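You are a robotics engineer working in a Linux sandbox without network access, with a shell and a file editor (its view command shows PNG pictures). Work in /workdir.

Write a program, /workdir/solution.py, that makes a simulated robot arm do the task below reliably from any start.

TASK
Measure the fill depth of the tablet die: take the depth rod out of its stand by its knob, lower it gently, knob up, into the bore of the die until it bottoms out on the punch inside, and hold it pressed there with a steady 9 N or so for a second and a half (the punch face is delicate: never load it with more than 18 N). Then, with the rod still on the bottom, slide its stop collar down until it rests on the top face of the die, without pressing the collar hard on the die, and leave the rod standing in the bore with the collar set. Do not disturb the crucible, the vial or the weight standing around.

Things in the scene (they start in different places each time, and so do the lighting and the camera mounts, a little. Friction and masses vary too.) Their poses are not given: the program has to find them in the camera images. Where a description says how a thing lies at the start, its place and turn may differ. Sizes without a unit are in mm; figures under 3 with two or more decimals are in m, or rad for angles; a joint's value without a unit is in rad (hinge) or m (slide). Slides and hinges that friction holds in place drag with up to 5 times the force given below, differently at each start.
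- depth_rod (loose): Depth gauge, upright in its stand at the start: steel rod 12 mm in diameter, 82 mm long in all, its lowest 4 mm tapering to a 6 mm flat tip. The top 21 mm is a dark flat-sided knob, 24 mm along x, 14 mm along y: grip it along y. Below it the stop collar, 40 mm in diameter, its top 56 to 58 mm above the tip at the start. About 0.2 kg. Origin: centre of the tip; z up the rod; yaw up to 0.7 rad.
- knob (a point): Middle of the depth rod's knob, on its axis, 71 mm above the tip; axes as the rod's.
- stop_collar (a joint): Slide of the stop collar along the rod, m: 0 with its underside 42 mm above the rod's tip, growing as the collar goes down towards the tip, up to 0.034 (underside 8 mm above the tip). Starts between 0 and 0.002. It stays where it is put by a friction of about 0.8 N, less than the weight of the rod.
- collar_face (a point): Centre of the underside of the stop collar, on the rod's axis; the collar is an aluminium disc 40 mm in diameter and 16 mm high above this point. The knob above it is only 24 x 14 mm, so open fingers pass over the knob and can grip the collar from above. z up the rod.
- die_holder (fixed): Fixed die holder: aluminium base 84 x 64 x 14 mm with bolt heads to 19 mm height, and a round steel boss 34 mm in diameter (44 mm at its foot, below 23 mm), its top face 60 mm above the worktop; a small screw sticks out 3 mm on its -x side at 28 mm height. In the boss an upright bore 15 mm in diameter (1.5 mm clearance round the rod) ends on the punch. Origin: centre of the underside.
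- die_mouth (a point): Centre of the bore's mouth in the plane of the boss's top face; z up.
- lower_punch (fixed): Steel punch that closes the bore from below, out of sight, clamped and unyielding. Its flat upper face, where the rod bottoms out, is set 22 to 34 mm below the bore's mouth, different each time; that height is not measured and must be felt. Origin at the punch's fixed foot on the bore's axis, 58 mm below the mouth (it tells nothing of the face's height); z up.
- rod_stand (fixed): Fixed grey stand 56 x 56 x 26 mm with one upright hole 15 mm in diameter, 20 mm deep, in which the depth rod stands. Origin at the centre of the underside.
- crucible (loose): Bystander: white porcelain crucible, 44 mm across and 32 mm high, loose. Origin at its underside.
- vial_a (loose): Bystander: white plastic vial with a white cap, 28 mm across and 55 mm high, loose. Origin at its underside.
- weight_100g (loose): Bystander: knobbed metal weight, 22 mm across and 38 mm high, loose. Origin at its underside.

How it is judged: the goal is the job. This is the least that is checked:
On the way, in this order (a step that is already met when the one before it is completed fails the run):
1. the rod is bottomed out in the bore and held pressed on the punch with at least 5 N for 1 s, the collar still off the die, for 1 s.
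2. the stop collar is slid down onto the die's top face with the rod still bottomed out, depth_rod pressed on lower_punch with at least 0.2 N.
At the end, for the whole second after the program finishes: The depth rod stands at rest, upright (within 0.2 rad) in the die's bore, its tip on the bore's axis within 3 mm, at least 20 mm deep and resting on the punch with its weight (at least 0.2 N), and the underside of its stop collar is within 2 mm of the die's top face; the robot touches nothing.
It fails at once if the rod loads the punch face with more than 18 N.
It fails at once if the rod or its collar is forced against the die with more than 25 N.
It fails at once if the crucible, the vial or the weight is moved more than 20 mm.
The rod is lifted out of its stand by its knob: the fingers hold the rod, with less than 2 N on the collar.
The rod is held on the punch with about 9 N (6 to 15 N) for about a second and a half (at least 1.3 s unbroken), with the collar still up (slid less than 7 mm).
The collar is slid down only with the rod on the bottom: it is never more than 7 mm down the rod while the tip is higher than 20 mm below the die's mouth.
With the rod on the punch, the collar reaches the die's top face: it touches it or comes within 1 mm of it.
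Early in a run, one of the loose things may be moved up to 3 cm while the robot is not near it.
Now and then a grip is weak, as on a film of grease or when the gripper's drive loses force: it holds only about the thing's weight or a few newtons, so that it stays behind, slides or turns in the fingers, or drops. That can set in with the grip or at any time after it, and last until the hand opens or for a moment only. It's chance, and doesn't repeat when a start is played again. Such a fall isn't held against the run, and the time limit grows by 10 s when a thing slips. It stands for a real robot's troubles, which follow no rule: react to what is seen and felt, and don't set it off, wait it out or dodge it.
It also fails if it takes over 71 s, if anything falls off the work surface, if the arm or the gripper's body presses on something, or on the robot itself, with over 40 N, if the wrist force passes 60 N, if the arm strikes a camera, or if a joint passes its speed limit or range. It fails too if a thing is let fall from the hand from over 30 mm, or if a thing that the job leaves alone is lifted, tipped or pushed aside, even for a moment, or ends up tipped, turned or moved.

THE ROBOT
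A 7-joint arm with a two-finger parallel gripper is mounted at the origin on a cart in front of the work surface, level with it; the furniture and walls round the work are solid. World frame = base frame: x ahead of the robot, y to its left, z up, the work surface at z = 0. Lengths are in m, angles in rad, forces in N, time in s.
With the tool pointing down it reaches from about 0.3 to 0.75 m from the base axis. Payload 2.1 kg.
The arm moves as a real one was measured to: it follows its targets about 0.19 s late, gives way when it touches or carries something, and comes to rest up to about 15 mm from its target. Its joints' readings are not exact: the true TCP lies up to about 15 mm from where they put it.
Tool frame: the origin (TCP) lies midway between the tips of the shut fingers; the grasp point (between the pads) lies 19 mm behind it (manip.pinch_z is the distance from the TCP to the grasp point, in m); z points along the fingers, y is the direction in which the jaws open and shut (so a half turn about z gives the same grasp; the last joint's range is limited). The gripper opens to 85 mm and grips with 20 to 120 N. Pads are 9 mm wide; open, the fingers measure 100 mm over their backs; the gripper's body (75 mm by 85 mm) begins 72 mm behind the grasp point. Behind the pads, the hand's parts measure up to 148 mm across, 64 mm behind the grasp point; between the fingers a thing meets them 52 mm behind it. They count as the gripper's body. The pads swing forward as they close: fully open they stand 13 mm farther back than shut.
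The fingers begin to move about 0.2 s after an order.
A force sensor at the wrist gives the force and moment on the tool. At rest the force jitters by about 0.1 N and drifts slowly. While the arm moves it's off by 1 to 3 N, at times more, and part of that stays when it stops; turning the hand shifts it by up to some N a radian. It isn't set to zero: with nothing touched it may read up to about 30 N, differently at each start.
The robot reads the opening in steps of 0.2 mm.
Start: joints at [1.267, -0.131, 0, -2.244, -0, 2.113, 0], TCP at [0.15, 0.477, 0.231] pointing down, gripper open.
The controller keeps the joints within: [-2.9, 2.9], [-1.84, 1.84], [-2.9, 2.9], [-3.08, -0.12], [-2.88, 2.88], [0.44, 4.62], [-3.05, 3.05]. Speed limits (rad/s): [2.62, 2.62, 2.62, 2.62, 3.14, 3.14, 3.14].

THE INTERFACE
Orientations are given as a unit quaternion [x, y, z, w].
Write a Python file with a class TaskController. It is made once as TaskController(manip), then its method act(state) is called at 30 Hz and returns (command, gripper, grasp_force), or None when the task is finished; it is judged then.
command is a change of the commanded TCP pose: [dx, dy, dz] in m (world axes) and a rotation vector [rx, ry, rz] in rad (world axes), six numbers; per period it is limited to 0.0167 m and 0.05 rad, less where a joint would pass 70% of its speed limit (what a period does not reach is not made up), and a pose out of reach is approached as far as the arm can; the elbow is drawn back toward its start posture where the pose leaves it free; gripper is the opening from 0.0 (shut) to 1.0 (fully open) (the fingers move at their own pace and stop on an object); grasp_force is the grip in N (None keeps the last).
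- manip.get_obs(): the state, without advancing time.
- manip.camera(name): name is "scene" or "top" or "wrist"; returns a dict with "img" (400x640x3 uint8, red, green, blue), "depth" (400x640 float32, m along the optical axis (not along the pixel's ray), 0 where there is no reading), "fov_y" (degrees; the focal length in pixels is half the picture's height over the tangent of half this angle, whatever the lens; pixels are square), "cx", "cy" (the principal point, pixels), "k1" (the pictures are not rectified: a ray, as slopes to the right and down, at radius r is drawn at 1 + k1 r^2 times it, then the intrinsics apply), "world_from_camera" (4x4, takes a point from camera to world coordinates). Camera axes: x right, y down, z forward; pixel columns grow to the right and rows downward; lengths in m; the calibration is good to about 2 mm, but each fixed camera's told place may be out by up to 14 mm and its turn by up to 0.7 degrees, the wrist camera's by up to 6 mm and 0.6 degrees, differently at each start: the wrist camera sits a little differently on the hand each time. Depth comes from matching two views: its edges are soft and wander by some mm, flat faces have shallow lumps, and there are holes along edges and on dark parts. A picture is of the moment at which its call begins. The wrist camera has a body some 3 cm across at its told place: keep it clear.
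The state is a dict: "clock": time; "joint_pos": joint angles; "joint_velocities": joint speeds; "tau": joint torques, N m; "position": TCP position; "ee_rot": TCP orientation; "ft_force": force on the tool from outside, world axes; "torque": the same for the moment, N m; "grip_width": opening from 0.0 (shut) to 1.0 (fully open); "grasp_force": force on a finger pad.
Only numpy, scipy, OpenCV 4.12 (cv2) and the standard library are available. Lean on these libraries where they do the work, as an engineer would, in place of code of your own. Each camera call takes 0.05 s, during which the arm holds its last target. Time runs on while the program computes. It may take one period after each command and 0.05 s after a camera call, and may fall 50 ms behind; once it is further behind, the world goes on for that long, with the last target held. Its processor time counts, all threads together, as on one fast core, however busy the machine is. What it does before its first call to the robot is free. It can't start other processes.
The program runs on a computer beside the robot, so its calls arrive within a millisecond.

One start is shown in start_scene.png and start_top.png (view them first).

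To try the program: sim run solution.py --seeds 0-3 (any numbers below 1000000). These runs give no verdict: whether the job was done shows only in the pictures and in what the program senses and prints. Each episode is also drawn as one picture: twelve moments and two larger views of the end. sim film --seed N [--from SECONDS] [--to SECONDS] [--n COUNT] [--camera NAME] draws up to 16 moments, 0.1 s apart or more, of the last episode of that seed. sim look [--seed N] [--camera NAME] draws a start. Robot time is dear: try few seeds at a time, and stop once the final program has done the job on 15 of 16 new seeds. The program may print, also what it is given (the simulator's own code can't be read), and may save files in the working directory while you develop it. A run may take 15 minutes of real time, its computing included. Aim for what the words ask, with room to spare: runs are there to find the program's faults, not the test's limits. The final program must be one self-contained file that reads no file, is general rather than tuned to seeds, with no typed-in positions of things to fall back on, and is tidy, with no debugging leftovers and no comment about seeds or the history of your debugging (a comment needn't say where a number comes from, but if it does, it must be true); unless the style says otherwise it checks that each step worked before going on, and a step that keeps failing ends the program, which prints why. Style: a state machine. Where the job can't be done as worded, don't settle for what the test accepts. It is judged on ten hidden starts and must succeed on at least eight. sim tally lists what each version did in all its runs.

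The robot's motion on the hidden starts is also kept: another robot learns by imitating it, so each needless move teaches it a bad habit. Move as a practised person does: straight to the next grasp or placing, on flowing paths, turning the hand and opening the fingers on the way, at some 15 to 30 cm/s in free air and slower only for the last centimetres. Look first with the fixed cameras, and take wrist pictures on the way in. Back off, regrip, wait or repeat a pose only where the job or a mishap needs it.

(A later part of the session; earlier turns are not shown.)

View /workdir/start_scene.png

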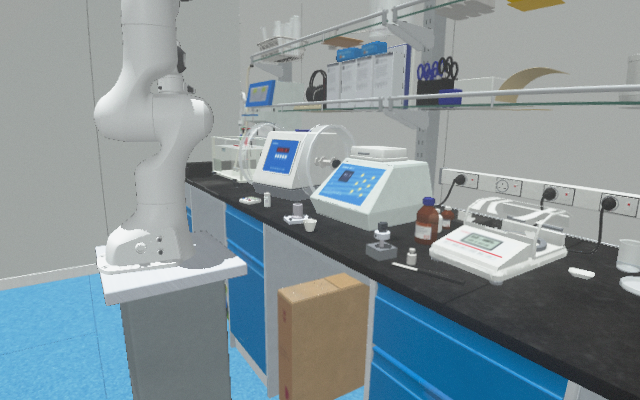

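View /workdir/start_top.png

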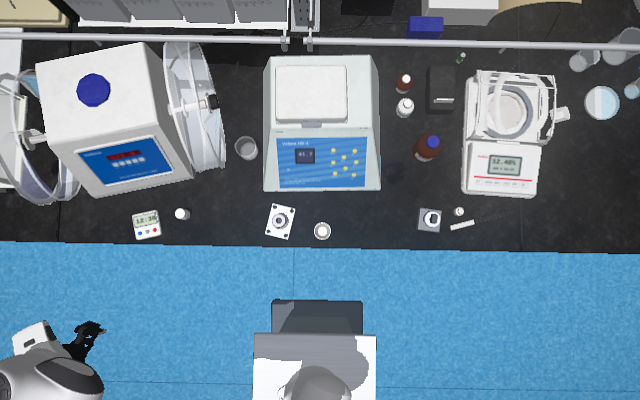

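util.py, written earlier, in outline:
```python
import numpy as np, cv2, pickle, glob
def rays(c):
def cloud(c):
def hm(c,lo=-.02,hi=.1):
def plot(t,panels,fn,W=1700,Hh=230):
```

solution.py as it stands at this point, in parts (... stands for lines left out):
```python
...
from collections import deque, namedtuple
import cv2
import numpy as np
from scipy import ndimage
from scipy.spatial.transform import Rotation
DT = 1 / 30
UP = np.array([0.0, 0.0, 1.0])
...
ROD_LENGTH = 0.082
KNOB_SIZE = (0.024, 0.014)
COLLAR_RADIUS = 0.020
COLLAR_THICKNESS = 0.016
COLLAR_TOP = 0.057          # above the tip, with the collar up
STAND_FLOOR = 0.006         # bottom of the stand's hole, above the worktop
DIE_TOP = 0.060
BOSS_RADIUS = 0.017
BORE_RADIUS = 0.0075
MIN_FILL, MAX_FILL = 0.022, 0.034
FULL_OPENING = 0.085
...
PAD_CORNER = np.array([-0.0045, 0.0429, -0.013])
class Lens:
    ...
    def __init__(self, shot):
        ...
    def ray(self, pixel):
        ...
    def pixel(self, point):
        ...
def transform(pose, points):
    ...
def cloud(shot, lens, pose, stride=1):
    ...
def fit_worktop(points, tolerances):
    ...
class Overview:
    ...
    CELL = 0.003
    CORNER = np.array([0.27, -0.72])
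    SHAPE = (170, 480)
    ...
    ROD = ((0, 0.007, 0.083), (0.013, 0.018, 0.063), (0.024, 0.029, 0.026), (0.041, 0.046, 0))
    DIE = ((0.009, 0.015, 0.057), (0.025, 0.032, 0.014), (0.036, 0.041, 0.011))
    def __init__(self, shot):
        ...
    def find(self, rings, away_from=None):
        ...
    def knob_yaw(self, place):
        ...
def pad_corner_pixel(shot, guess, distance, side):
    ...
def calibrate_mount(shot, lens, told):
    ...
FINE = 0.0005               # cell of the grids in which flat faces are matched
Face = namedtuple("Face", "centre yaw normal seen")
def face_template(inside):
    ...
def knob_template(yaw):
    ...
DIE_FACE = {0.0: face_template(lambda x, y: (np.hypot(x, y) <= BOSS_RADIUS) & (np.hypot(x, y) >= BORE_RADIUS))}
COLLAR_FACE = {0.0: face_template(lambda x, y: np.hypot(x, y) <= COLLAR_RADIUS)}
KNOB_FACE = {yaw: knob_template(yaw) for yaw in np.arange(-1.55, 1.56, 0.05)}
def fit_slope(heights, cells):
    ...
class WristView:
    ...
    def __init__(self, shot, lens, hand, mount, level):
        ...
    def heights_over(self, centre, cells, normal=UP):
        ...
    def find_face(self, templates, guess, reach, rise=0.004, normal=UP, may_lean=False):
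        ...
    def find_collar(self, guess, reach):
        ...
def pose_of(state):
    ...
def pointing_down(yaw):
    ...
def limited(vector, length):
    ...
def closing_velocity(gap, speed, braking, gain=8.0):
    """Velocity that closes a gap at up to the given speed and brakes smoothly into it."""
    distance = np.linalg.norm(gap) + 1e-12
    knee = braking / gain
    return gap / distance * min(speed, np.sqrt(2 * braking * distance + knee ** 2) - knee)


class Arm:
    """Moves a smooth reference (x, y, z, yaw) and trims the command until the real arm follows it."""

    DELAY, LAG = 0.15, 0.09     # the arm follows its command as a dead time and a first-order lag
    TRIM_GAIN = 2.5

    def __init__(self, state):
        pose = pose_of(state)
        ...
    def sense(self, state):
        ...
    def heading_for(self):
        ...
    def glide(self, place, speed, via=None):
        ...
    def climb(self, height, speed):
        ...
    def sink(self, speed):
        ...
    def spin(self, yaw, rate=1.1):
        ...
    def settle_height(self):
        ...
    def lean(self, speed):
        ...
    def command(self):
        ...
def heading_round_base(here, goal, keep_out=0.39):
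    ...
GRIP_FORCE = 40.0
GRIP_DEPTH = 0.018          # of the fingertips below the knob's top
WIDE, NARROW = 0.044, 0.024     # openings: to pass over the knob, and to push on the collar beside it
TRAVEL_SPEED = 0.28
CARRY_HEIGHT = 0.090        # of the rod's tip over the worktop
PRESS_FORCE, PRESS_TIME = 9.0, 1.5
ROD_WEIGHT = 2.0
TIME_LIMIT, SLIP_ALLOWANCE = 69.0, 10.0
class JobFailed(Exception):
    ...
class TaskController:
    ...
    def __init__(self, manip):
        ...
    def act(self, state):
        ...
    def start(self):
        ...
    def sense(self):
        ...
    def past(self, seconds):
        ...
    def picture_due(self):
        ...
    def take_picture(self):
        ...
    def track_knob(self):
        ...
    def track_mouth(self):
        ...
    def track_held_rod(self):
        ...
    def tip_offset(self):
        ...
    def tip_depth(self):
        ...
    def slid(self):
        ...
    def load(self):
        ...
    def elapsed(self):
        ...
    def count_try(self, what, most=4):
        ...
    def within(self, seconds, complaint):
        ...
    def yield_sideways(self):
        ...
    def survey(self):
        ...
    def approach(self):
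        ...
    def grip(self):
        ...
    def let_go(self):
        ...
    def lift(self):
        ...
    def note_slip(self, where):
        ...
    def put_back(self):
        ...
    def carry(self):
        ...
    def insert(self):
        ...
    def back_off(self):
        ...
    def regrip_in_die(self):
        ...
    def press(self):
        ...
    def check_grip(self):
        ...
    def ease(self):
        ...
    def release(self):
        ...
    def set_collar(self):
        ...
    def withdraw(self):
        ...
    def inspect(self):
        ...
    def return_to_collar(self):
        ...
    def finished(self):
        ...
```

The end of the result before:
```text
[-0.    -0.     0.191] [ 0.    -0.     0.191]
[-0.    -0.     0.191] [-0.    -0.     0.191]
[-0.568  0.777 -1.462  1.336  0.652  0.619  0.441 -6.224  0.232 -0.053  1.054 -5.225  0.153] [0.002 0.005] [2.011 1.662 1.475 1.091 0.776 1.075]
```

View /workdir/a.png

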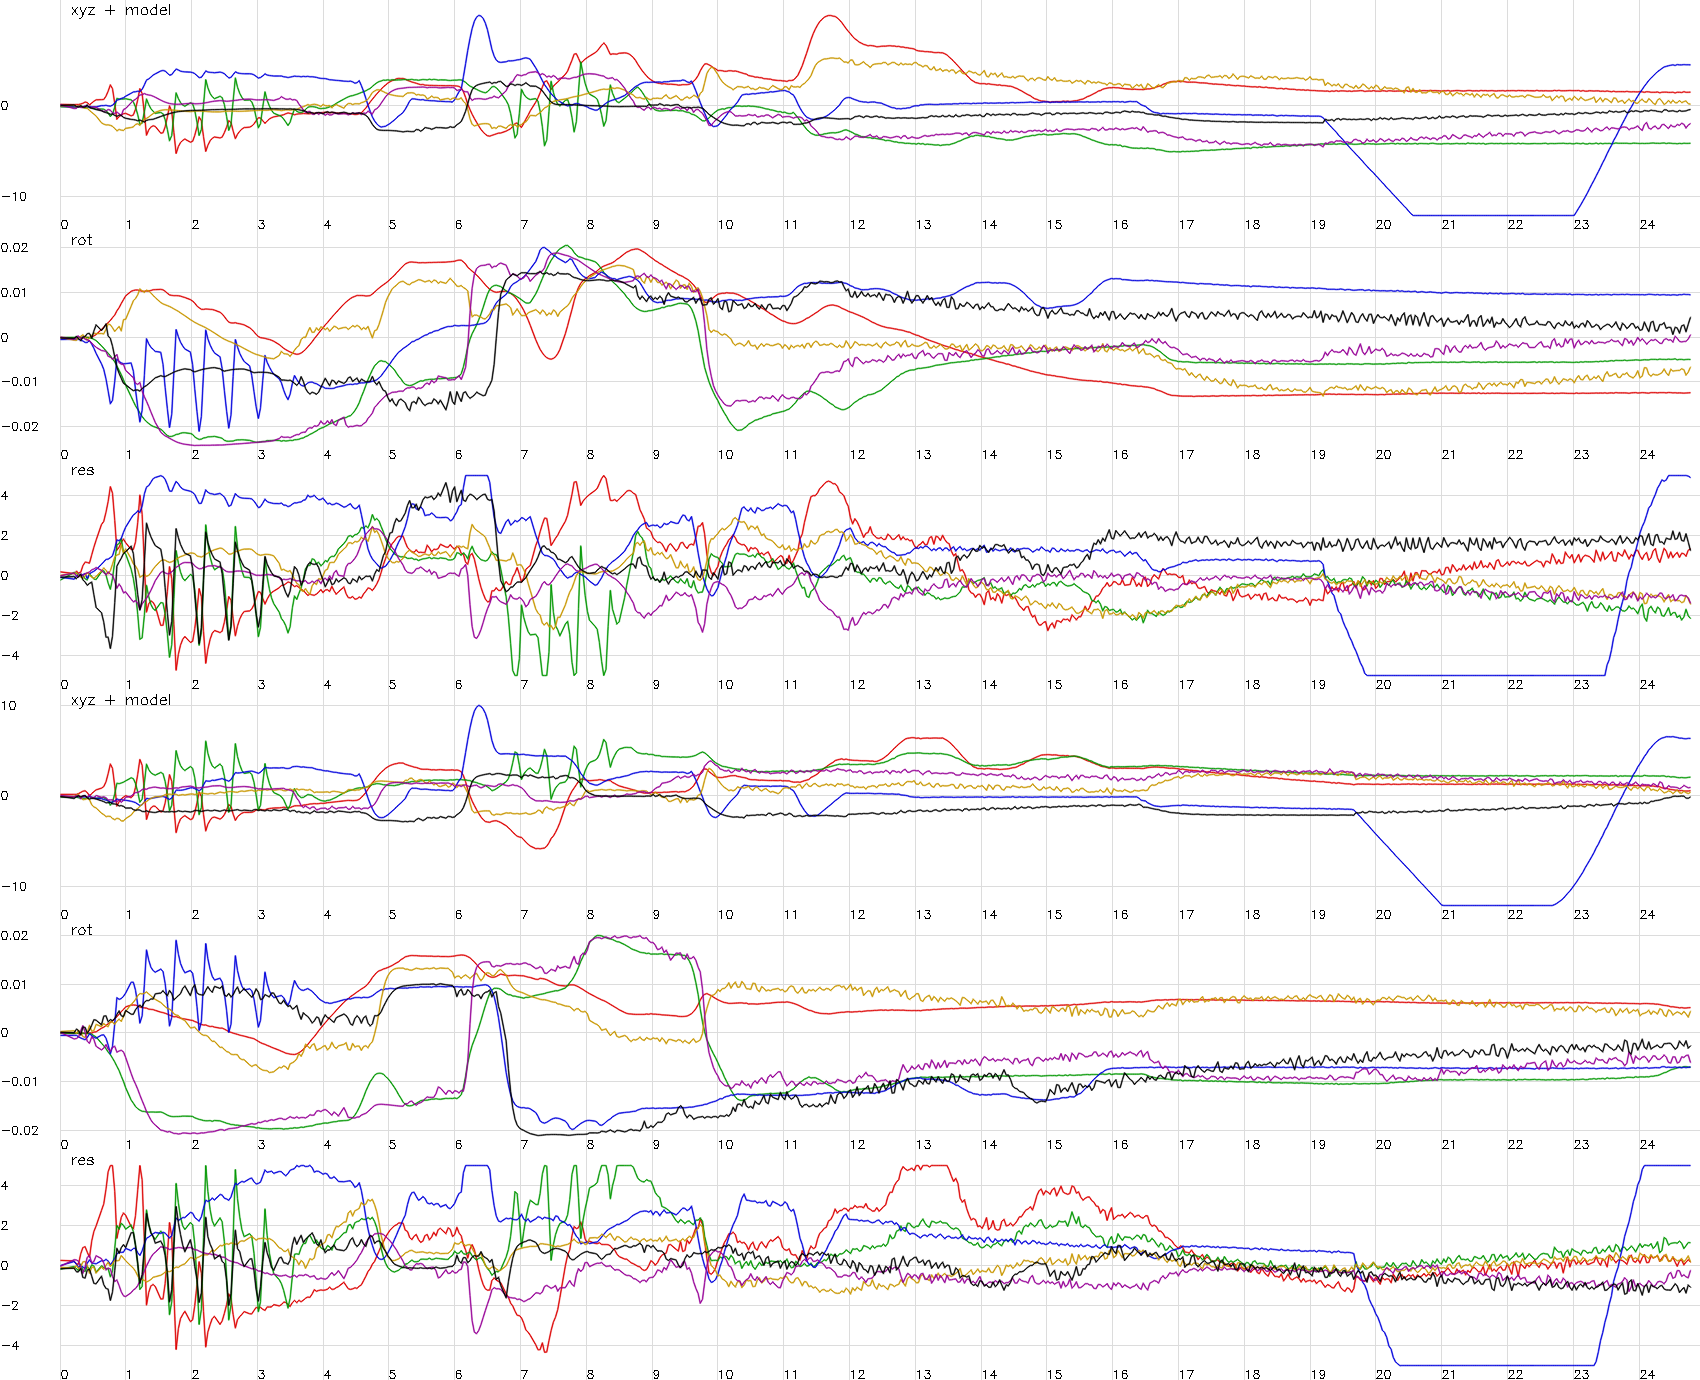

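```bash
cd /workdir; sed -n '1,/^Kq=/p' ident.py > id2.py; cat >> id2.py <<'E'
P=[]
d=D[0];e=err(d,.09);eq=(np.linalg.pinv(d['J'])@e[...,None])[...,0]
Jf=d['Jf'];JT=Jf.transpose(0,2,1);K=Kq+JT@Kx@Jf;Dm=Dq+JT@Dx@Jf
tf=(K@eq[...,None]-Dm@d['qd'][...,None])[...,0]
L=pickle.load(open(sys.argv[1],'rb'))['log'];tau=np.array([l['tau'] for l in L])
for j in range(7): P.append((f'j{j+1}: tau_f (Nm), qd*20 clip, eq*50',np.clip(np.c_[tf[:,j],np.clip(d['qd'][:,j]*20,-1,1),eq[:,j]*50],-2.5,2.5)))
plot(d['t'],P,'a.png',Hh=220)
E
python3 id2.py data/ex_10157.pkl
```

View /workdir/a.png

```text
[-0.    -0.     0.191] [ 0.    -0.     0.191]
```

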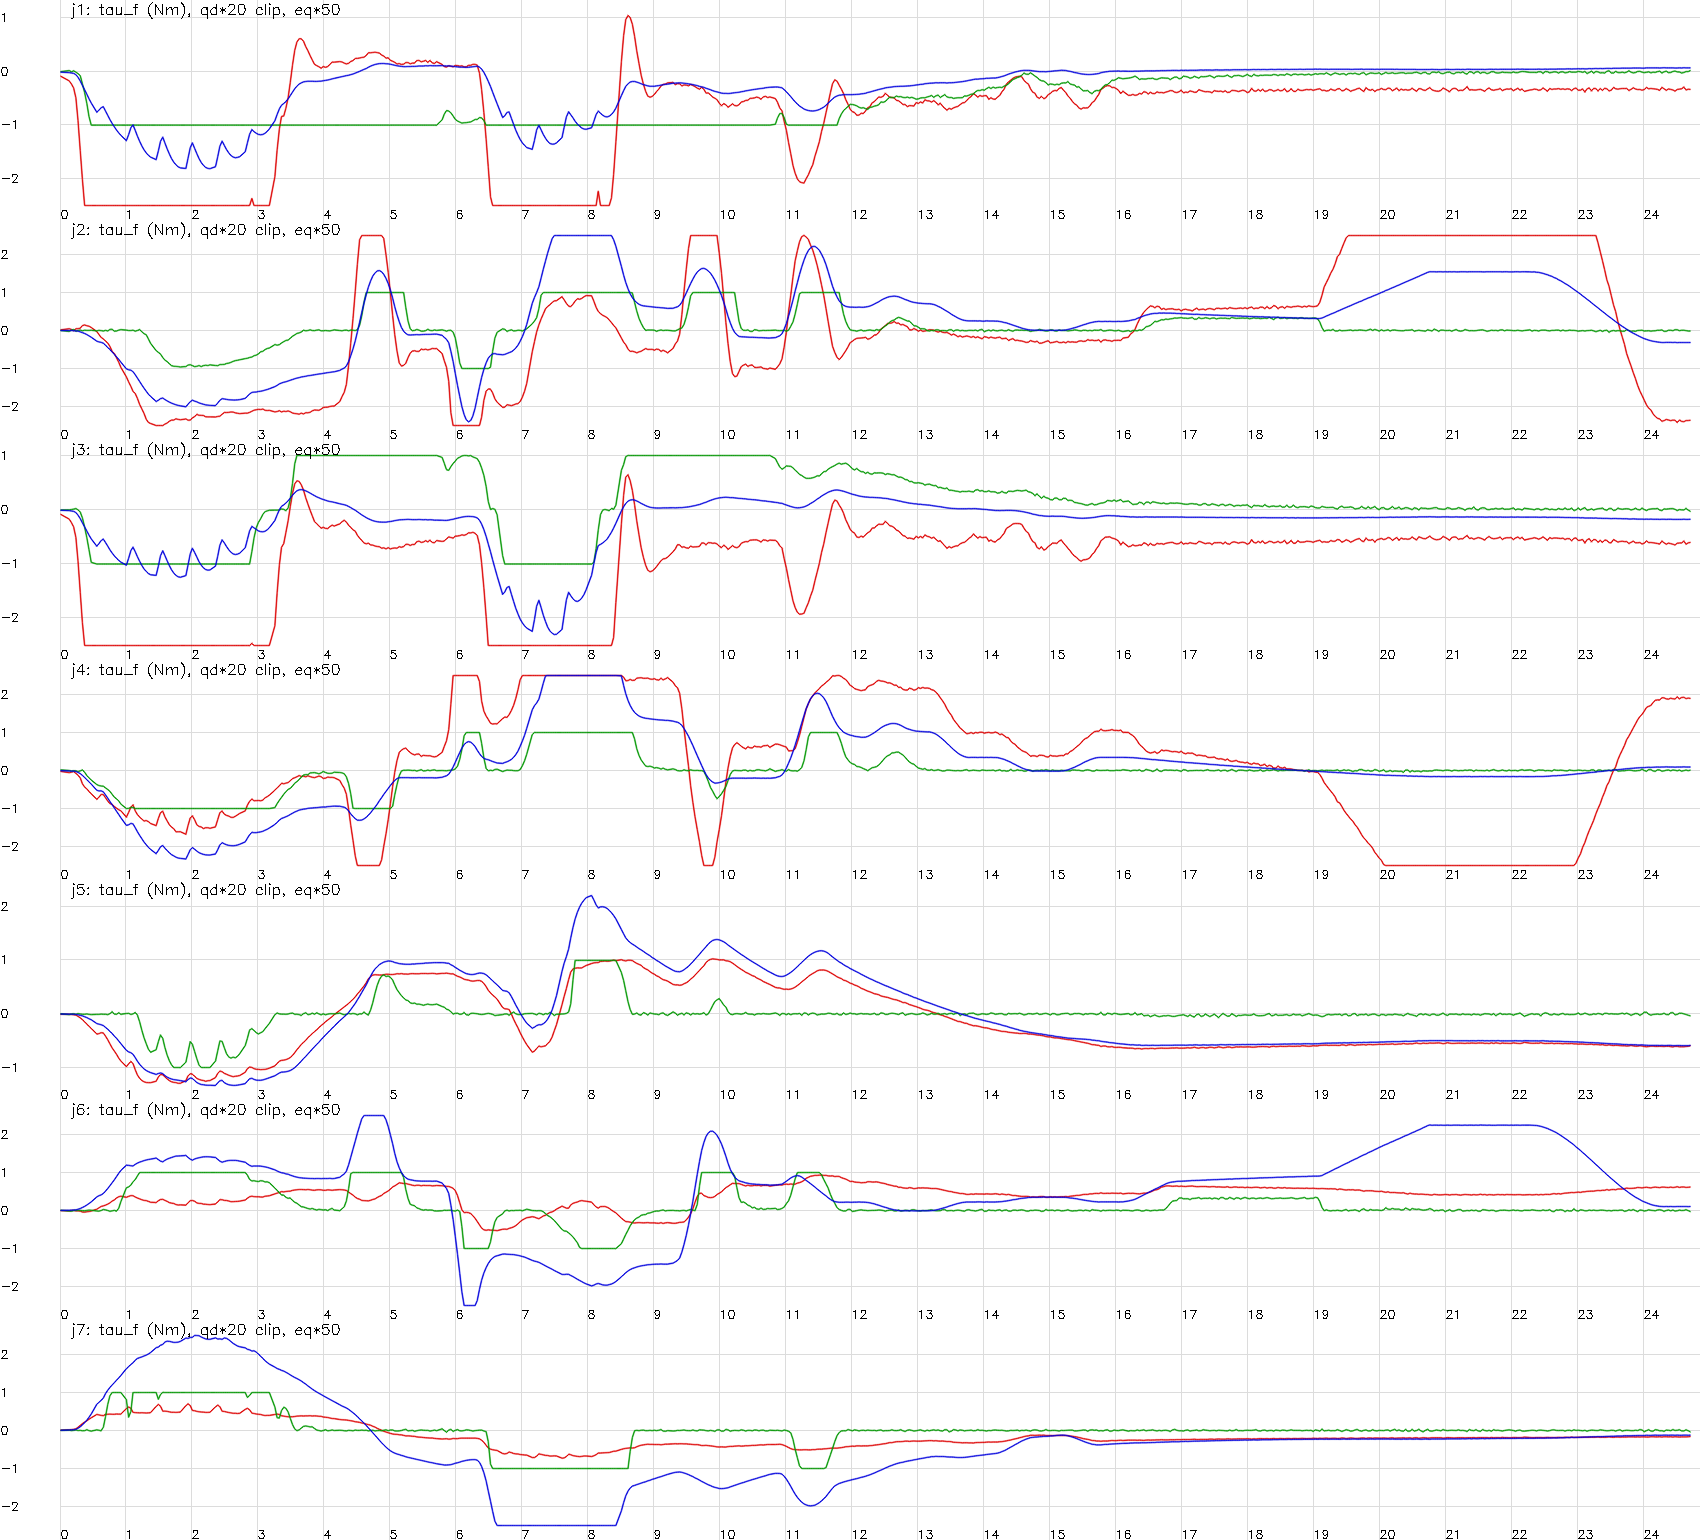

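```bash
cd /workdir; cat > armsim.py <<'E'
import numpy as np,pickle,sys
from scipy.spatial.transform import Rotation as R
DH=[(0,.333,0),(0,0,-np.pi/2),(0,.316,np.pi/2),(.0825,0,np.pi/2),(-.0825,.384,-np.pi/2),(0,0,np.pi/2),(.088,.107,np.pi/2)]
def fk(q):
    T=np.eye(4);Z=np.zeros((7,3));O=np.zeros((7,3))
    for i,((a,d,al),t) in enumerate(zip(DH,q)):
        ca,sa,c,s=np.cos(al),np.sin(al),np.cos(t),np.sin(t)
        T=T@np.array([[c,-s,0,a],[s*ca,c*ca,-sa,-d*sa],[s*sa,c*sa,ca,d*ca],[0,0,0,1]]);Z[i]=T[:3,2];O[i]=T[:3,3]
    p=T[:3,3]+.191*T[:3,2]
    return p,T[:3,:3],np.vstack([np.cross(Z,p-O).T,Z.T]),np.vstack([np.cross(Z,T[:3,3]-O).T,Z.T])
Kq=np.diag([40,30,50,25,35,25,10.]);Kx=np.diag([750,750,750,15,15,15.]);Dq=np.diag([4,6,5,5,3,2,1.]);Dx=np.diag([37,37,37,2,2,2.])
Q0=np.array([1.267,-0.1314,0,-2.2449,0,2.1126,0])
class Sim:
    def __init__(s,x):
        s.x=x;s.q=Q0.copy();s.qc=Q0.copy();s.p,s.R,_,_=fk(Q0);s.t=0;s.H=[(0,Q0.copy())];s.v=np.zeros(7);s.F=np.zeros(3)
    def target(s,p,Rm):
        _,_,J,_=fk(s.qc);s.qc=s.qc+(np.eye(7)-np.linalg.pinv(J)@J)@(Q0-s.qc)*s.x[12]
        for _ in range(2):
            pc,Rc,J,_=fk(s.qc);s.qc=s.qc+np.linalg.pinv(J)@np.r_[p-pc,R.from_matrix(Rm@Rc.T).as_rotvec()]
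        s.H=s.H[-14:]+[(s.t,s.qc.copy())]
    def step(s,dt,qcf=None):
        x=s.x;n=max(1,round(dt*60));h=dt/n;_,_,J,Jf=fk(s.q);K=Kq+x[9]*Jf.T@Kx@Jf;D=x[8]*(Dq+Jf.T@Dx@Jf)+np.diag([1,1,1,1,.3,.3,.2])*x[13]
        M=(np.diag([.4,.8,.4,.4,.1,.1,.08])+Jf[:3].T@Jf[:3]*4)
        for _ in range(n):
            s.t+=h
            if qcf: qc=qcf(s.t-x[7])
            else:
                T=[a for a,b in s.H];Q=np.array([b for a,b in s.H]);qc=np.array([np.interp(s.t-x[7],T,c) for c in Q.T])
            A=M/h+D+h*K;b=K@(qc-s.q)+M@s.v/h+np.array([0,x[10],0,x[11],0,x[14],0])+J[:3].T@s.F;v=s.v.copy()
            for it in range(12):
                for j in range(7):
                    r=b[j]-A[j]@v+A[j,j]*v[j];v[j]=np.sign(r)*max(abs(r)-x[j],0)/A[j,j]
            s.v=v;s.q=s.q+h*v
        s.p,s.R,_,_=fk(s.q)
    def state(s): return dict(clock=s.t,position=s.p.copy(),ee_rot=R.from_matrix(s.R).as_quat(),joint_pos=s.q.copy())
X0=np.array([.8,1.4,.8,1.3,.8,.5,.4,.12,1.5,1,.8,-.8,.013,1,0])
def replay(args):
    x,f=args
    L=[l for l in pickle.load(open(f,'rb'))['log'] if l['clock']<19] if f not in C else C[f];C[f]=L
    s=Sim(x);E=[]
    for l,n in zip(L,L[1:]):
        s.t=l['clock'];s.target(l['cmd'],R.from_quat(l['cr']).as_matrix());s.step(n['clock']-l['clock'])
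        E.append(np.r_[(s.p-n['position'])*1e3,250*(R.from_matrix(s.R)*R.from_quat(n['ee_rot']).inv()).as_rotvec(),(s.q[2]-n['joint_pos'][2])*20])
    return np.array(E)
C={}
if __name__=='__main__':
    import glob;from multiprocessing import Pool;from scipy.optimize import least_squares
    np.set_printoptions(precision=3,suppress=True,linewidth=200)
    F=sorted(glob.glob('data/ex_*'))
    for f in F: print(replay((X0,f)).std(0))
    P=Pool(4);st=np.r_[[.05]*7,.005,.05,.05,.05,.05,.001,.2,.03]
    res=lambda x:np.concatenate([e.ravel() for e in P.map(replay,[(x,f) for f in F])])
    def jac(x):
        o=P.map(replay,[(x+d,f) for d in [0*x]+list(np.diag(st)) for f in F]);r=[np.concatenate([o[2*i].ravel(),o[2*i+1].ravel()]) for i in range(len(x)+1)]
        return np.array([(a-r[0])/h for a,h in zip(r[1:],st)]).T
    r=least_squares(res,X0,jac,x_scale=st*10,loss='soft_l1',max_nfev=12);print(r.x,r.fun.reshape(-1,7).std(0));np.save('arm.npy',r.x)
E
time OMP_NUM_THREADS=1 python3 armsim.py
```

```text
[0.968 1.679 1.038 1.962 1.346 2.424 4.2  ]
[0.892 1.315 0.876 1.724 1.127 4.029 3.029]
/workdir/armsim.py:32: RuntimeWarning: overflow encountered in scalar add
  r=b[j]-A[j]@v+A[j,j]*v[j];v[j]=np.sign(r)*max(abs(r)-x[j],0)/A[j,j]
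/workdir/armsim.py:32: RuntimeWarning: invalid value encountered in matmul
  r=b[j]-A[j]@v+A[j,j]*v[j];v[j]=np.sign(r)*max(abs(r)-x[j],0)/A[j,j]
numpy/linalg/_linalg.py:2431: RuntimeWarning: invalid value encountered in det
  r = _umath_linalg.det(a, signature=signature)
/workdir/armsim.py:32: RuntimeWarning: overflow encountered in scalar add
  r=b[j]-A[j]@v+A[j,j]*v[j];v[j]=np.sign(r)*max(abs(r)-x[j],0)/A[j,j]
/workdir/armsim.py:32: RuntimeWarning: invalid value encountered in matmul
  r=b[j]-A[j]@v+A[j,j]*v[j];v[j]=np.sign(r)*max(abs(r)-x[j],0)/A[j,j]
numpy/linalg/_linalg.py:2431: RuntimeWarning: invalid value encountered in det
  r = _umath_linalg.det(a, signature=signature)
multiprocessing.pool.RemoteTraceback: 
"""
Traceback (most recent call last):
  File "/workdir/armsim.py", line 43, in replay
    E.append(np.r_[(s.p-n['position'])*1e3,250*(R.from_matrix(s.R)*R.from_quat(n['ee_rot']).inv()).as_rotvec(),(s.q[2]-n['joint_pos'][2])*20])
                                                ~~~~~~~~~~~~~^^^^^
  File "scipy/spatial/transform/_rotation.pyx", line 1159, in scipy.spatial.transform._rotation.Rotation.from_matrix
numpy.linalg.LinAlgError: SVD did not converge
"""

The above exception was the direct cause of the following exception:

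Traceback (most recent call last):
  File "/workdir/armsim.py", line 56, in <module>
    r=least_squares(res,X0,jac,x_scale=st*10,loss='soft_l1',max_nfev=12);print(r.x,r.fun.reshape(-1,7).std(0));np.save('arm.npy',r.x)
  File "/workdir/armsim.py", line 52, in <lambda>
    res=lambda x:np.concatenate([e.ravel() for e in P.map(replay,[(x,f) for f in F])])
                                                    ~~~~~^^^^^^^^^^^^^^^^^^^^^^^^^^^
numpy.linalg.LinAlgError: SVD did not converge

real	0m9.988s
user	0m28.447s
sys	0m0.124s
```

```bash
cd /workdir; sed -i "s/loss='soft_l1',max_nfev=12/loss='soft_l1',max_nfev=20,bounds=([.05]*7+[.03,.4,.5,-3,-3,0,0,-1],[4]*7+[.22,3,2,3,3,.05,6,1])/" armsim.py; time OMP_NUM_THREADS=1 python3 armsim.py 2>&1 | tail
```

```text
[0.968 1.679 1.038 1.962 1.346 2.424 4.2  ]
[0.892 1.315 0.876 1.724 1.127 4.029 3.029]
[ 0.728  1.085  0.529  1.005  0.703  0.498  0.231  0.137  0.826  0.718  0.831 -0.666  0.011  1.892 -0.035] [0.8   1.512 0.775 1.684 0.894 2.464 3.686]

real	1m32.304s
user	5m22.528s
sys	0m0.177s
```

```bash
cd /workdir; python3 - <<'E'
s=open('solution.py').read()
def rep(a,b,n=1):
    global s
    assert s.count(a)==n,(a,s.count(a))
    s=s.replace(a,b)
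rep('''class Arm:
''','''# Links of the arm (modified Denavit-Hartenberg a, d, alpha) and a rough model of its joint servos.
LINKS = ((0, 0.333, 0), (0, 0, -np.pi / 2), (0, 0.316, np.pi / 2), (0.0825, 0, np.pi / 2),
         (-0.0825, 0.384, -np.pi / 2), (0, 0, np.pi / 2), (0.088, 0.107, np.pi / 2))
JOINT_STIFFNESS = np.diag([40.0, 30, 50, 25, 35, 25, 10])
FLANGE_STIFFNESS = np.diag([650.0, 650, 650, 13, 13, 13])
JOINT_FRICTION = np.array([0.7, 1.1, 0.5, 1.0, 0.7, 0.5, 0.25])


def jacobians(joints, tcp):
    """Jacobians of the TCP and of the flange."""
    frame, axes, origins = np.eye(4), [], []
    for (a, d, alpha), angle in zip(LINKS, joints):
        ca, sa, c, s = np.cos(alpha), np.sin(alpha), np.cos(angle), np.sin(angle)
        frame = frame @ [[c, -s, 0, a], [s * ca, c * ca, -sa, -d * sa], [s * sa, c * sa, ca, d * ca], [0, 0, 0, 1]]
        axes.append(frame[:3, 2])
        origins.append(frame[:3, 3])
    axes, origins = np.array(axes), np.array(origins)
    return [np.vstack([np.cross(axes, point - origins).T, axes.T]) for point in (tcp, origins[-1])]


class Arm:
''')
open('solution.py','w').write(s)
E
cat > tune.py <<'E'
from solution import *
import armsim,itertools,sys
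from multiprocessing import Pool
from util import plot
class A2(Arm):
    def command(self):
        P=self.P
        change = self.wanted - self.velocity
        self.velocity += np.r_[limited(change[:2], 0.8 * self.dt), limited(change[2], 0.9 * self.dt),limited(change[3], 3.0 * self.dt)]
        self.ref += self.velocity * self.dt
        self.history.append(np.r_[self.clock, self.ref])
        e=np.r_[self.expected[:3] - self.position,(pointing_down(self.expected[3]) * self.turn.inv()).as_rotvec()]
        lead=self.ref-self.expected
        gain = P['ki'] * self.dt / (1 + (np.linalg.norm(lead[:3]) / P['v']) ** 2)
        self.trim += gain * limited(e[:3], 0.008)
        self.turn_trim = limited(self.turn_trim + gain*P['kr'] * limited(e[3:], 0.03), 0.06)
        J,Jf=jacobians(self.q,self.position)
        eq=np.linalg.pinv(J)@(e+P['la']*np.r_[lead[:3],0,0,lead[3]])
        off=J@np.linalg.solve(JOINT_STIFFNESS+Jf.T@FLANGE_STIFFNESS@Jf,P['al']*JOINT_FRICTION*np.tanh(eq/P['eps']))+P['kp']*np.r_[limited(e[:3],.004),limited(e[3:],.015)]
        target_turn = Rotation.from_rotvec(self.turn_trim+off[3:]) * pointing_down(self.ref[3])
        self.sent_position=self.ref[:3]+self.trim+off[:3];self.sent_turn=target_turn
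def run(args):
    P,x,rod,yaw,die=args;rod=np.array(rod);die=np.array(die)
    s=armsim.Sim(x);A2.DELAY=P['dl'];a=A2(s.state());a.P=P;log=[]
    ph=0;t0=0
    while True:
        a.sense(s.state());a.q=s.q;el=s.t-t0;nx=False;tip=a.turn.apply([0,0,.064])
        if ph==0:
            g=np.r_[rod,.07];off=np.linalg.norm(rod-a.heading_for[:2]);a.glide(g,.28,heading_round_base(a.ref[:2],rod));a.climb(g[2]+np.interp(off,[.005,.014,.06,.45],[0,.034,.065,.155]),.15);a.spin(yaw)
            nx=a.position[2]<.073;err=a.position[:2]-rod;w=a.position[2]<.08
        if ph==1: a.glide(rod,.03);a.climb(.07,.03);nx=el>.55;err=a.position[:2]-rod;w=1
        if ph==2: a.glide(rod,.03);a.climb(.154,.07 if a.position[2]<.074 else .15);nx=a.position[2]>.094;err=(a.position+tip)[:2]-rod;w=.3;s.F[2]=-2
        if ph==3:
            off=np.linalg.norm(die-a.heading_for[:2]);a.glide(die,.28);a.climb(.124+np.interp(off,[.004,.012,.05],[0,.014,.03]),.15);a.spin(0,.8);err=(a.position+tip)[:2]-die;nx=a.position[2]<.131;w=0
        if ph==4: a.glide(die,.03);a.sink(.018 if a.position[2]>.108 else .01);err=(a.position+tip)[:2]-die;nx=a.position[2]<.096;w=1+2*(a.position[2]>.118)
        if ph==5: a.glide(die,.03);a.climb(.097,.02);nx=el>.6;err=a.position[:2]-die;w=.5;s.F[2]=0
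        if ph==6: a.glide(die,.03);a.sink(.015);nx=a.position[2]<.076;err=a.position[:2]-die;w=1
        if ph==7: a.glide(die,.03);a.climb(.15,.15);nx=a.position[2]>.14;err=a.position[:2]-die;w=.3
        a.command();s.target(a.sent_position,a.sent_turn.as_matrix());s.step(DT)
        log.append(np.r_[s.t,ph,w,err*1e3,a.position[2]*1e3,tip[:2]/.064,a.sent_position[:2]-a.ref[:2]])
        if nx or el>8:
            ph+=1;t0=s.t
            if ph==8:break
    return np.array(log)
XS=[armsim.X0,np.load('arm.npy')]
SC=[((.475,-.03),.85,(.456,.213)),((.454,.087),-.65,(.51,-.27)),((.43,-.3),.2,(.5,.18)),((.5,.19),-.2,(.44,-.1))]
base=dict(ki=2.5,kr=1,v=.035,la=.5,al=0,eps=.004,kp=0,dl=.15)
def score(P,pool):
    o=pool.map(run,[(P,x,*c) for x in XS for c in SC]);L=np.vstack(o);e=np.hypot(L[:,3],L[:,4])
    return np.sqrt((L[:,2]*e**2).sum()/L[:,2].sum()),[np.sqrt(np.mean(e[(L[:,1]==p)&(L[:,2]>0)]**2)) for p in (0,1,2,4,5,6,7)],len(L)/8/30,o
if __name__=='__main__':
    pool=Pool(4)
    for ch in eval(sys.argv[1]):
        r=score(dict(base,**ch),pool);print(ch,'%.2f'%r[0],np.round(r[1],1),'%.1f'%r[2],flush=True)
    o=r[3];n=min(map(len,o));plot(o[0][:n,0],[('err',np.clip(np.c_[l[:n,3:5],l[:n,1],l[:n,8:10]*1e3],-8,8)) for l in o[2:]],'a.png')
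E
time OMP_NUM_THREADS=1 python3 tune.py "[{},dict(ki=1.2),dict(ki=4),dict(kr=0),dict(kp=.6),dict(kp=.6,ki=4),dict(kp=1,ki=3),dict(al=.7),dict(al=1),dict(al=1,la=0),dict(al=1,la=1),dict(al=1,ki=1.2),dict(al=1,eps=.008),dict(al=1,eps=.002),dict(al=1,dl=.12),dict(al=1,v=.015),dict(al=1,kp=.4)]"
```

```text
{} 287.90 [  2.4   2.8   5.8 318.6 266.6 234.7 198.1] 11.1
{'ki': 1.2} 286.07 [  3.7   1.4   6.5 319.6 264.9 232.3 193. ] 11.5
{'ki': 4} 288.38 [  2.4   4.5   4.8 320.8 266.9 233.  200.1] 10.9
{'kr': 0} 290.31 [  2.3   2.3   5.3 319.3 266.9 235.6 197.9] 11.2
{'kp': 0.6} 287.13 [  2.1   1.3   5.3 319.1 267.3 235.4 198.6] 11.0
{'kp': 0.6, 'ki': 4} 287.31 [  1.7   2.1   4.5 318.7 268.5 236.5 201.2] 10.9
{'kp': 1, 'ki': 3} 288.94 [  1.8   1.2   4.9 320.3 266.8 234.8 198.4] 10.9
{'al': 0.7} 290.36 [  2.7   1.4   3.  320.3 266.7 235.  199.9] 10.9
{'al': 1} 289.81 [  3.    1.4   2.  320.4 266.7 234.5 200.1] 10.8
{'al': 1, 'la': 0} 288.00 [  2.9   1.9   2.2 320.5 268.5 237.1 201.7] 10.9
{'al': 1, 'la': 1} 290.66 [  3.2   1.5   1.8 320.3 267.4 235.8 201.3] 10.7
{'al': 1, 'ki': 1.2} 288.60 [  3.4   1.7   1.7 320.  267.5 235.9 200.4] 10.8
{'al': 1, 'eps': 0.008} 289.89 [  3.1   1.6   2.4 320.6 268.1 236.2 201.7] 10.7
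{'al': 1, 'eps': 0.002} 289.85 [  2.9   1.4   1.8 320.1 266.8 235.  201.1] 10.8
{'al': 1, 'dl': 0.12} 290.25 [  2.4   1.8   2.3 319.9 268.6 237.  203.7] 10.5
{'al': 1, 'v': 0.015} 290.01 [  3.3   1.4   1.8 320.5 266.7 235.1 200.5] 10.8
{'al': 1, 'kp': 0.4} 289.59 [  2.4   1.1   1.8 321.2 267.1 236.2 200.8] 10.7

real	0m21.759s
user	1m16.652s
sys	0m0.128s
```

```bash
cd /workdir; sed -i 's/nx=a.position\[2\]<.131;/nx=a.position[2]<.131 and off<.02;/' tune.py; time OMP_NUM_THREADS=1 python3 tune.py "[{},dict(ki=1.2),dict(ki=4),dict(kr=0),dict(kp=.6),dict(kp=.6,ki=4),dict(kp=1,ki=3),dict(al=.7),dict(al=1),dict(al=1,la=0),dict(al=1,la=1),dict(al=1,ki=1.2),dict(al=1,eps=.008),dict(al=1,eps=.002),dict(al=1,dl=.12),dict(al=1,v=.015),dict(al=1,kp=.4),dict(al=.8,kp=.5,dl=.12,la=.3,ki=1.5),dict(al=.8,kp=.5,dl=.12,la=.3,ki=2.5,v=.02)]"
```

View /workdir/a.png

```text
{} 2.35 [2.4 2.8 5.8 1.7 0.9 1.1 5.8] 12.5
{'ki': 1.2} 3.09 [3.7 1.4 6.5 2.7 2.2 1.5 5.9] 12.8
{'ki': 4} 2.85 [2.4 4.5 4.8 2.2 1.7 1.9 5.4] 12.3
{'kr': 0} 2.32 [2.3 2.3 5.3 1.7 1.3 1.2 6.2] 12.5
{'kp': 0.6} 1.99 [2.1 1.3 5.3 1.4 1.1 1.  5. ] 12.2
{'kp': 0.6, 'ki': 4} 1.97 [1.7 2.1 4.5 1.3 1.  1.3 5. ] 12.1
{'kp': 1, 'ki': 3} 1.92 [1.8 1.2 4.9 1.4 1.4 1.2 4.8] 12.2
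{'al': 0.7} 2.21 [2.7 1.4 3.  2.  0.9 0.8 3.4] 12.1
{'al': 1} 2.25 [3.  1.4 2.  2.1 0.9 0.8 2.5] 12.0
{'al': 1, 'la': 0} 2.09 [2.9 1.9 2.2 1.9 1.5 1.1 3. ] 12.2
{'al': 1, 'la': 1} 2.33 [3.2 1.5 1.8 2.2 1.  0.7 2.5] 12.0
{'al': 1, 'ki': 1.2} 2.34 [3.4 1.7 1.7 2.2 1.  0.9 2.5] 12.0
{'al': 1, 'eps': 0.008} 2.39 [3.1 1.6 2.4 2.2 0.8 0.6 2.7] 12.0
{'al': 1, 'eps': 0.002} 2.12 [2.9 1.4 1.8 2.  1.  0.5 2.5] 12.0
{'al': 1, 'dl': 0.12} 1.70 [2.4 1.8 2.3 1.5 0.8 0.7 2.7] 11.8
{'al': 1, 'v': 0.015} 1.98 [3.3 1.4 1.8 1.8 0.8 0.7 2.6] 11.9
{'al': 1, 'kp': 0.4} 1.76 [2.4 1.1 1.8 1.6 0.9 0.7 2.3] 12.0
{'al': 0.8, 'kp': 0.5, 'dl': 0.12, 'la': 0.3, 'ki': 1.5} 1.48 [2.1 1.5 2.6 1.1 1.  0.8 3.1] 11.9
{'al': 0.8, 'kp': 0.5, 'dl': 0.12, 'la': 0.3, 'ki': 2.5, 'v': 0.02} 1.45 [2.  1.4 2.5 1.1 1.  0.9 3.1] 11.8

real	0m29.821s
user	1m43.954s
sys	0m0.133s
```

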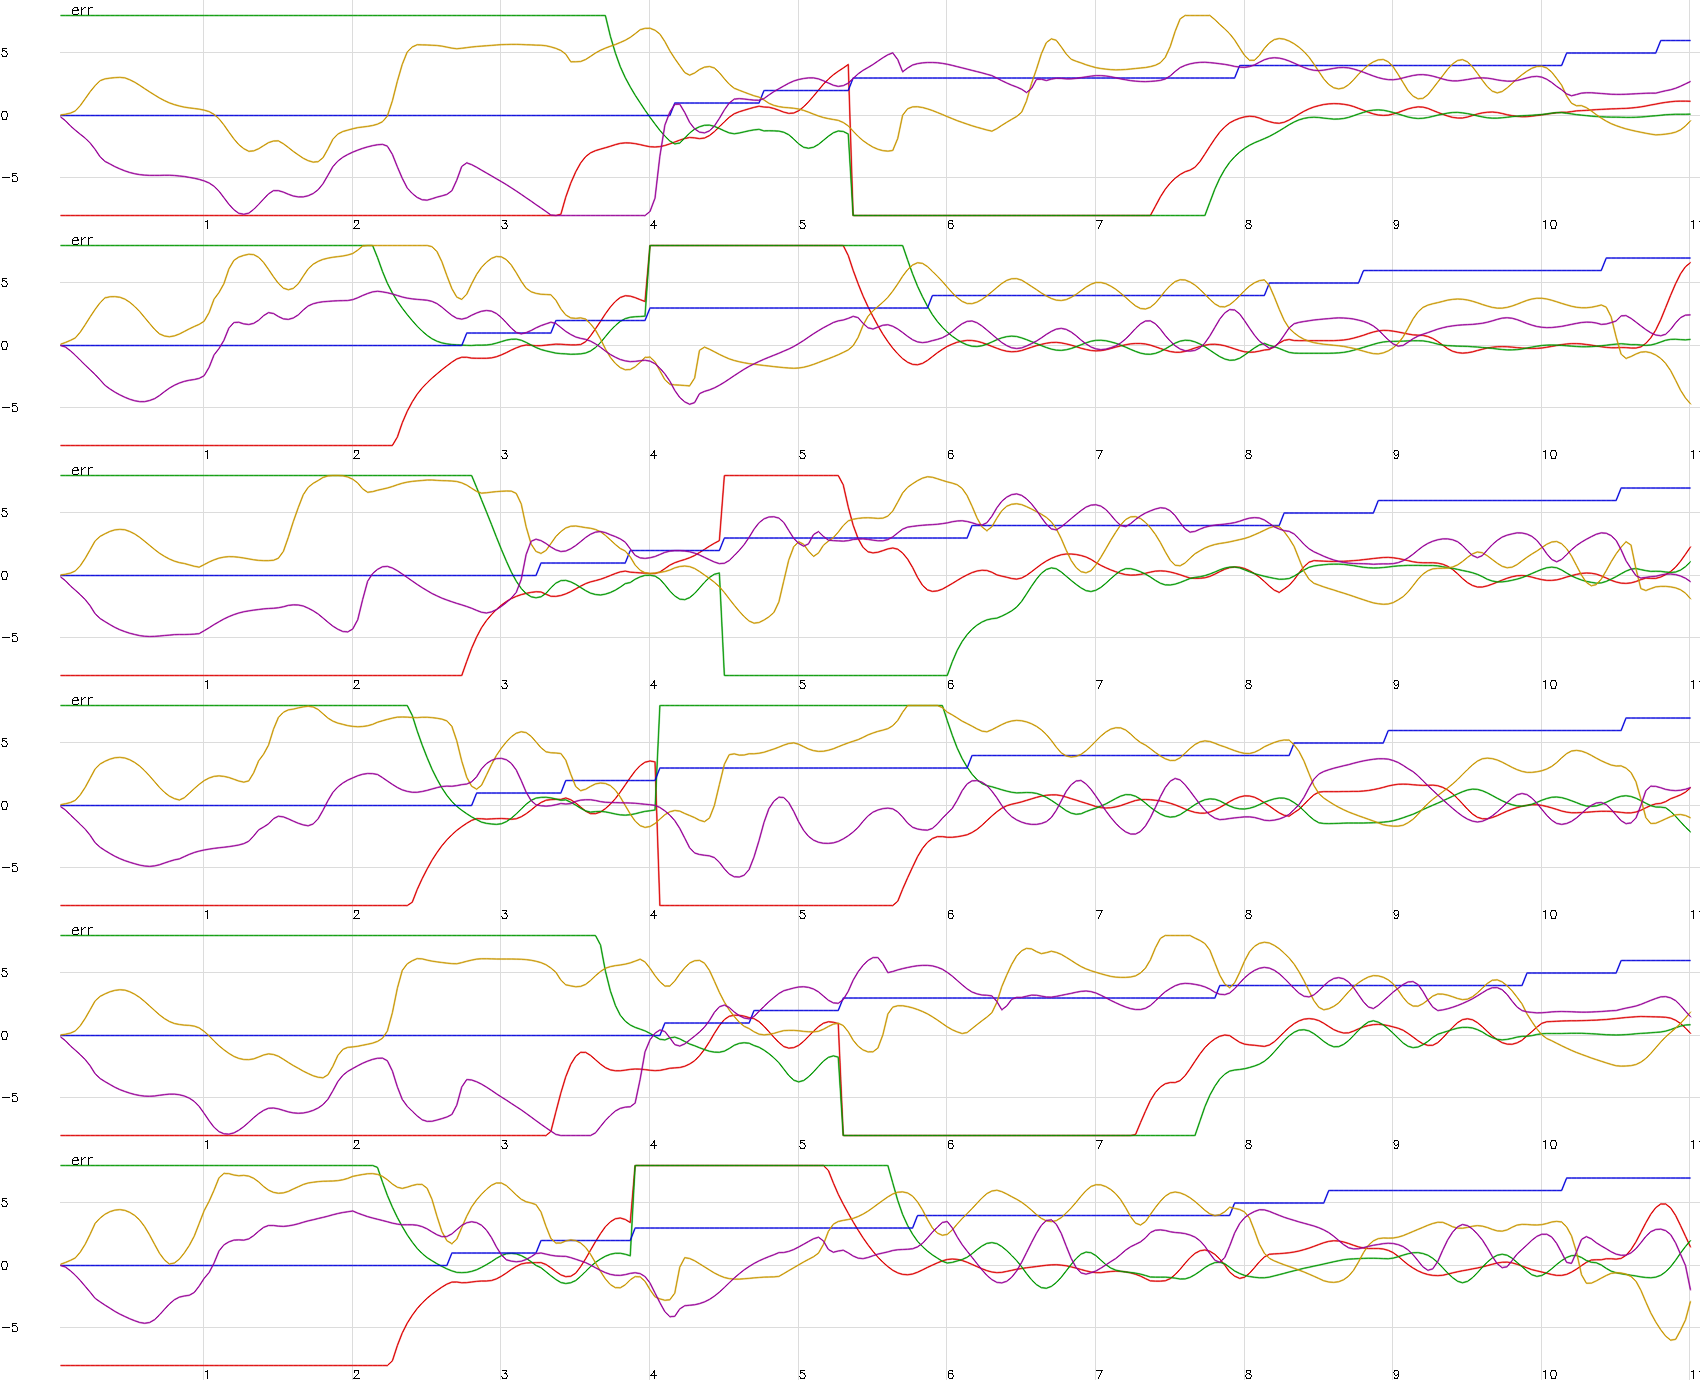

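```bash
cd /workdir; cat > tune2.py <<'E'
from tune import *
if __name__=='__main__':
    pool=Pool(4);rng=np.random.default_rng(0);out=[]
    for i in range(70):
        P=dict(ki=rng.uniform(1.2,3),kr=rng.uniform(.4,1),v=rng.uniform(.012,.035),la=rng.uniform(.3,2),al=rng.uniform(.6,1),eps=rng.uniform(.004,.014),kp=rng.uniform(0,.5),dl=rng.uniform(.09,.13))
        r=score(P,pool);rip=np.mean([np.sqrt(np.mean(np.diff(l[(l[:,1]>=4)&(l[:,1]<=6)][10:,8:10]*1e3,axis=0)**2))*30 for l in r[3]])
        out.append((r[0]+rip*.1,r[0],rip,np.round(r[1],1),r[2],{k:round(v,3) for k,v in P.items()}))
    for o in sorted(out,key=lambda o:o[0])[:10]:print(np.round(o[:3],2),*o[3:])
E
OMP_NUM_THREADS=1 python3 tune2.py
```

```text
[1.73 1.4  3.28] [2.3 1.8 2.9 0.9 0.8 0.6 3.5] 11.779166666666667 {'ki': 2.3, 'kr': 0.444, 'v': 0.018, 'la': 1.276, 'al': 0.758, 'eps': 0.014, 'kp': 0.462, 'dl': 0.096}
[1.78 1.44 3.39] [2.2 1.7 2.8 1.1 0.9 0.6 3.2] 11.775 {'ki': 1.993, 'kr': 0.973, 'v': 0.023, 'la': 1.023, 'al': 0.848, 'eps': 0.014, 'kp': 0.474, 'dl': 0.108}
[1.8  1.5  3.03] [2.5 1.9 2.9 1.1 0.9 0.6 3.3] 11.870833333333334 {'ki': 2.262, 'kr': 0.818, 'v': 0.015, 'la': 0.831, 'al': 0.886, 'eps': 0.013, 'kp': 0.171, 'dl': 0.1}
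[1.81 1.46 3.56] [2.3 1.7 2.9 1.1 0.9 0.6 3.3] 11.795833333333333 {'ki': 2.323, 'kr': 0.755, 'v': 0.02, 'la': 0.815, 'al': 0.818, 'eps': 0.01, 'kp': 0.305, 'dl': 0.105}
[1.82 1.46 3.6 ] [2.5 1.8 2.6 1.1 0.8 0.6 3.2] 11.820833333333333 {'ki': 2.5, 'kr': 0.488, 'v': 0.018, 'la': 1.542, 'al': 0.827, 'eps': 0.013, 'kp': 0.224, 'dl': 0.106}
[1.82 1.49 3.31] [2.4 2.1 3.3 1.  0.8 0.6 3.7] 11.7875 {'ki': 2.218, 'kr': 0.991, 'v': 0.022, 'la': 1.733, 'al': 0.633, 'eps': 0.013, 'kp': 0.471, 'dl': 0.1}
[1.82 1.48 3.46] [2.3 1.9 2.8 1.1 0.9 0.6 3.2] 11.816666666666666 {'ki': 1.85, 'kr': 0.746, 'v': 0.024, 'la': 0.904, 'al': 0.855, 'eps': 0.011, 'kp': 0.279, 'dl': 0.105}
[1.85 1.44 4.07] [2.5 2.1 3.1 0.9 0.9 0.6 3.3] 11.7375 {'ki': 1.775, 'kr': 0.513, 'v': 0.027, 'la': 0.632, 'al': 0.831, 'eps': 0.01, 'kp': 0.481, 'dl': 0.093}
[1.85 1.53 3.22] [2.4 1.8 3.1 1.1 1.  0.7 3.4] 11.875 {'ki': 1.443, 'kr': 0.833, 'v': 0.024, 'la': 0.827, 'al': 0.794, 'eps': 0.013, 'kp': 0.467, 'dl': 0.104}
[1.86 1.43 4.28] [2.2 1.4 2.2 1.2 0.8 0.7 2.8] 11.745833333333334 {'ki': 2.734, 'kr': 0.893, 'v': 0.021, 'la': 1.094, 'al': 0.93, 'eps': 0.011, 'kp': 0.418, 'dl': 0.12}
```

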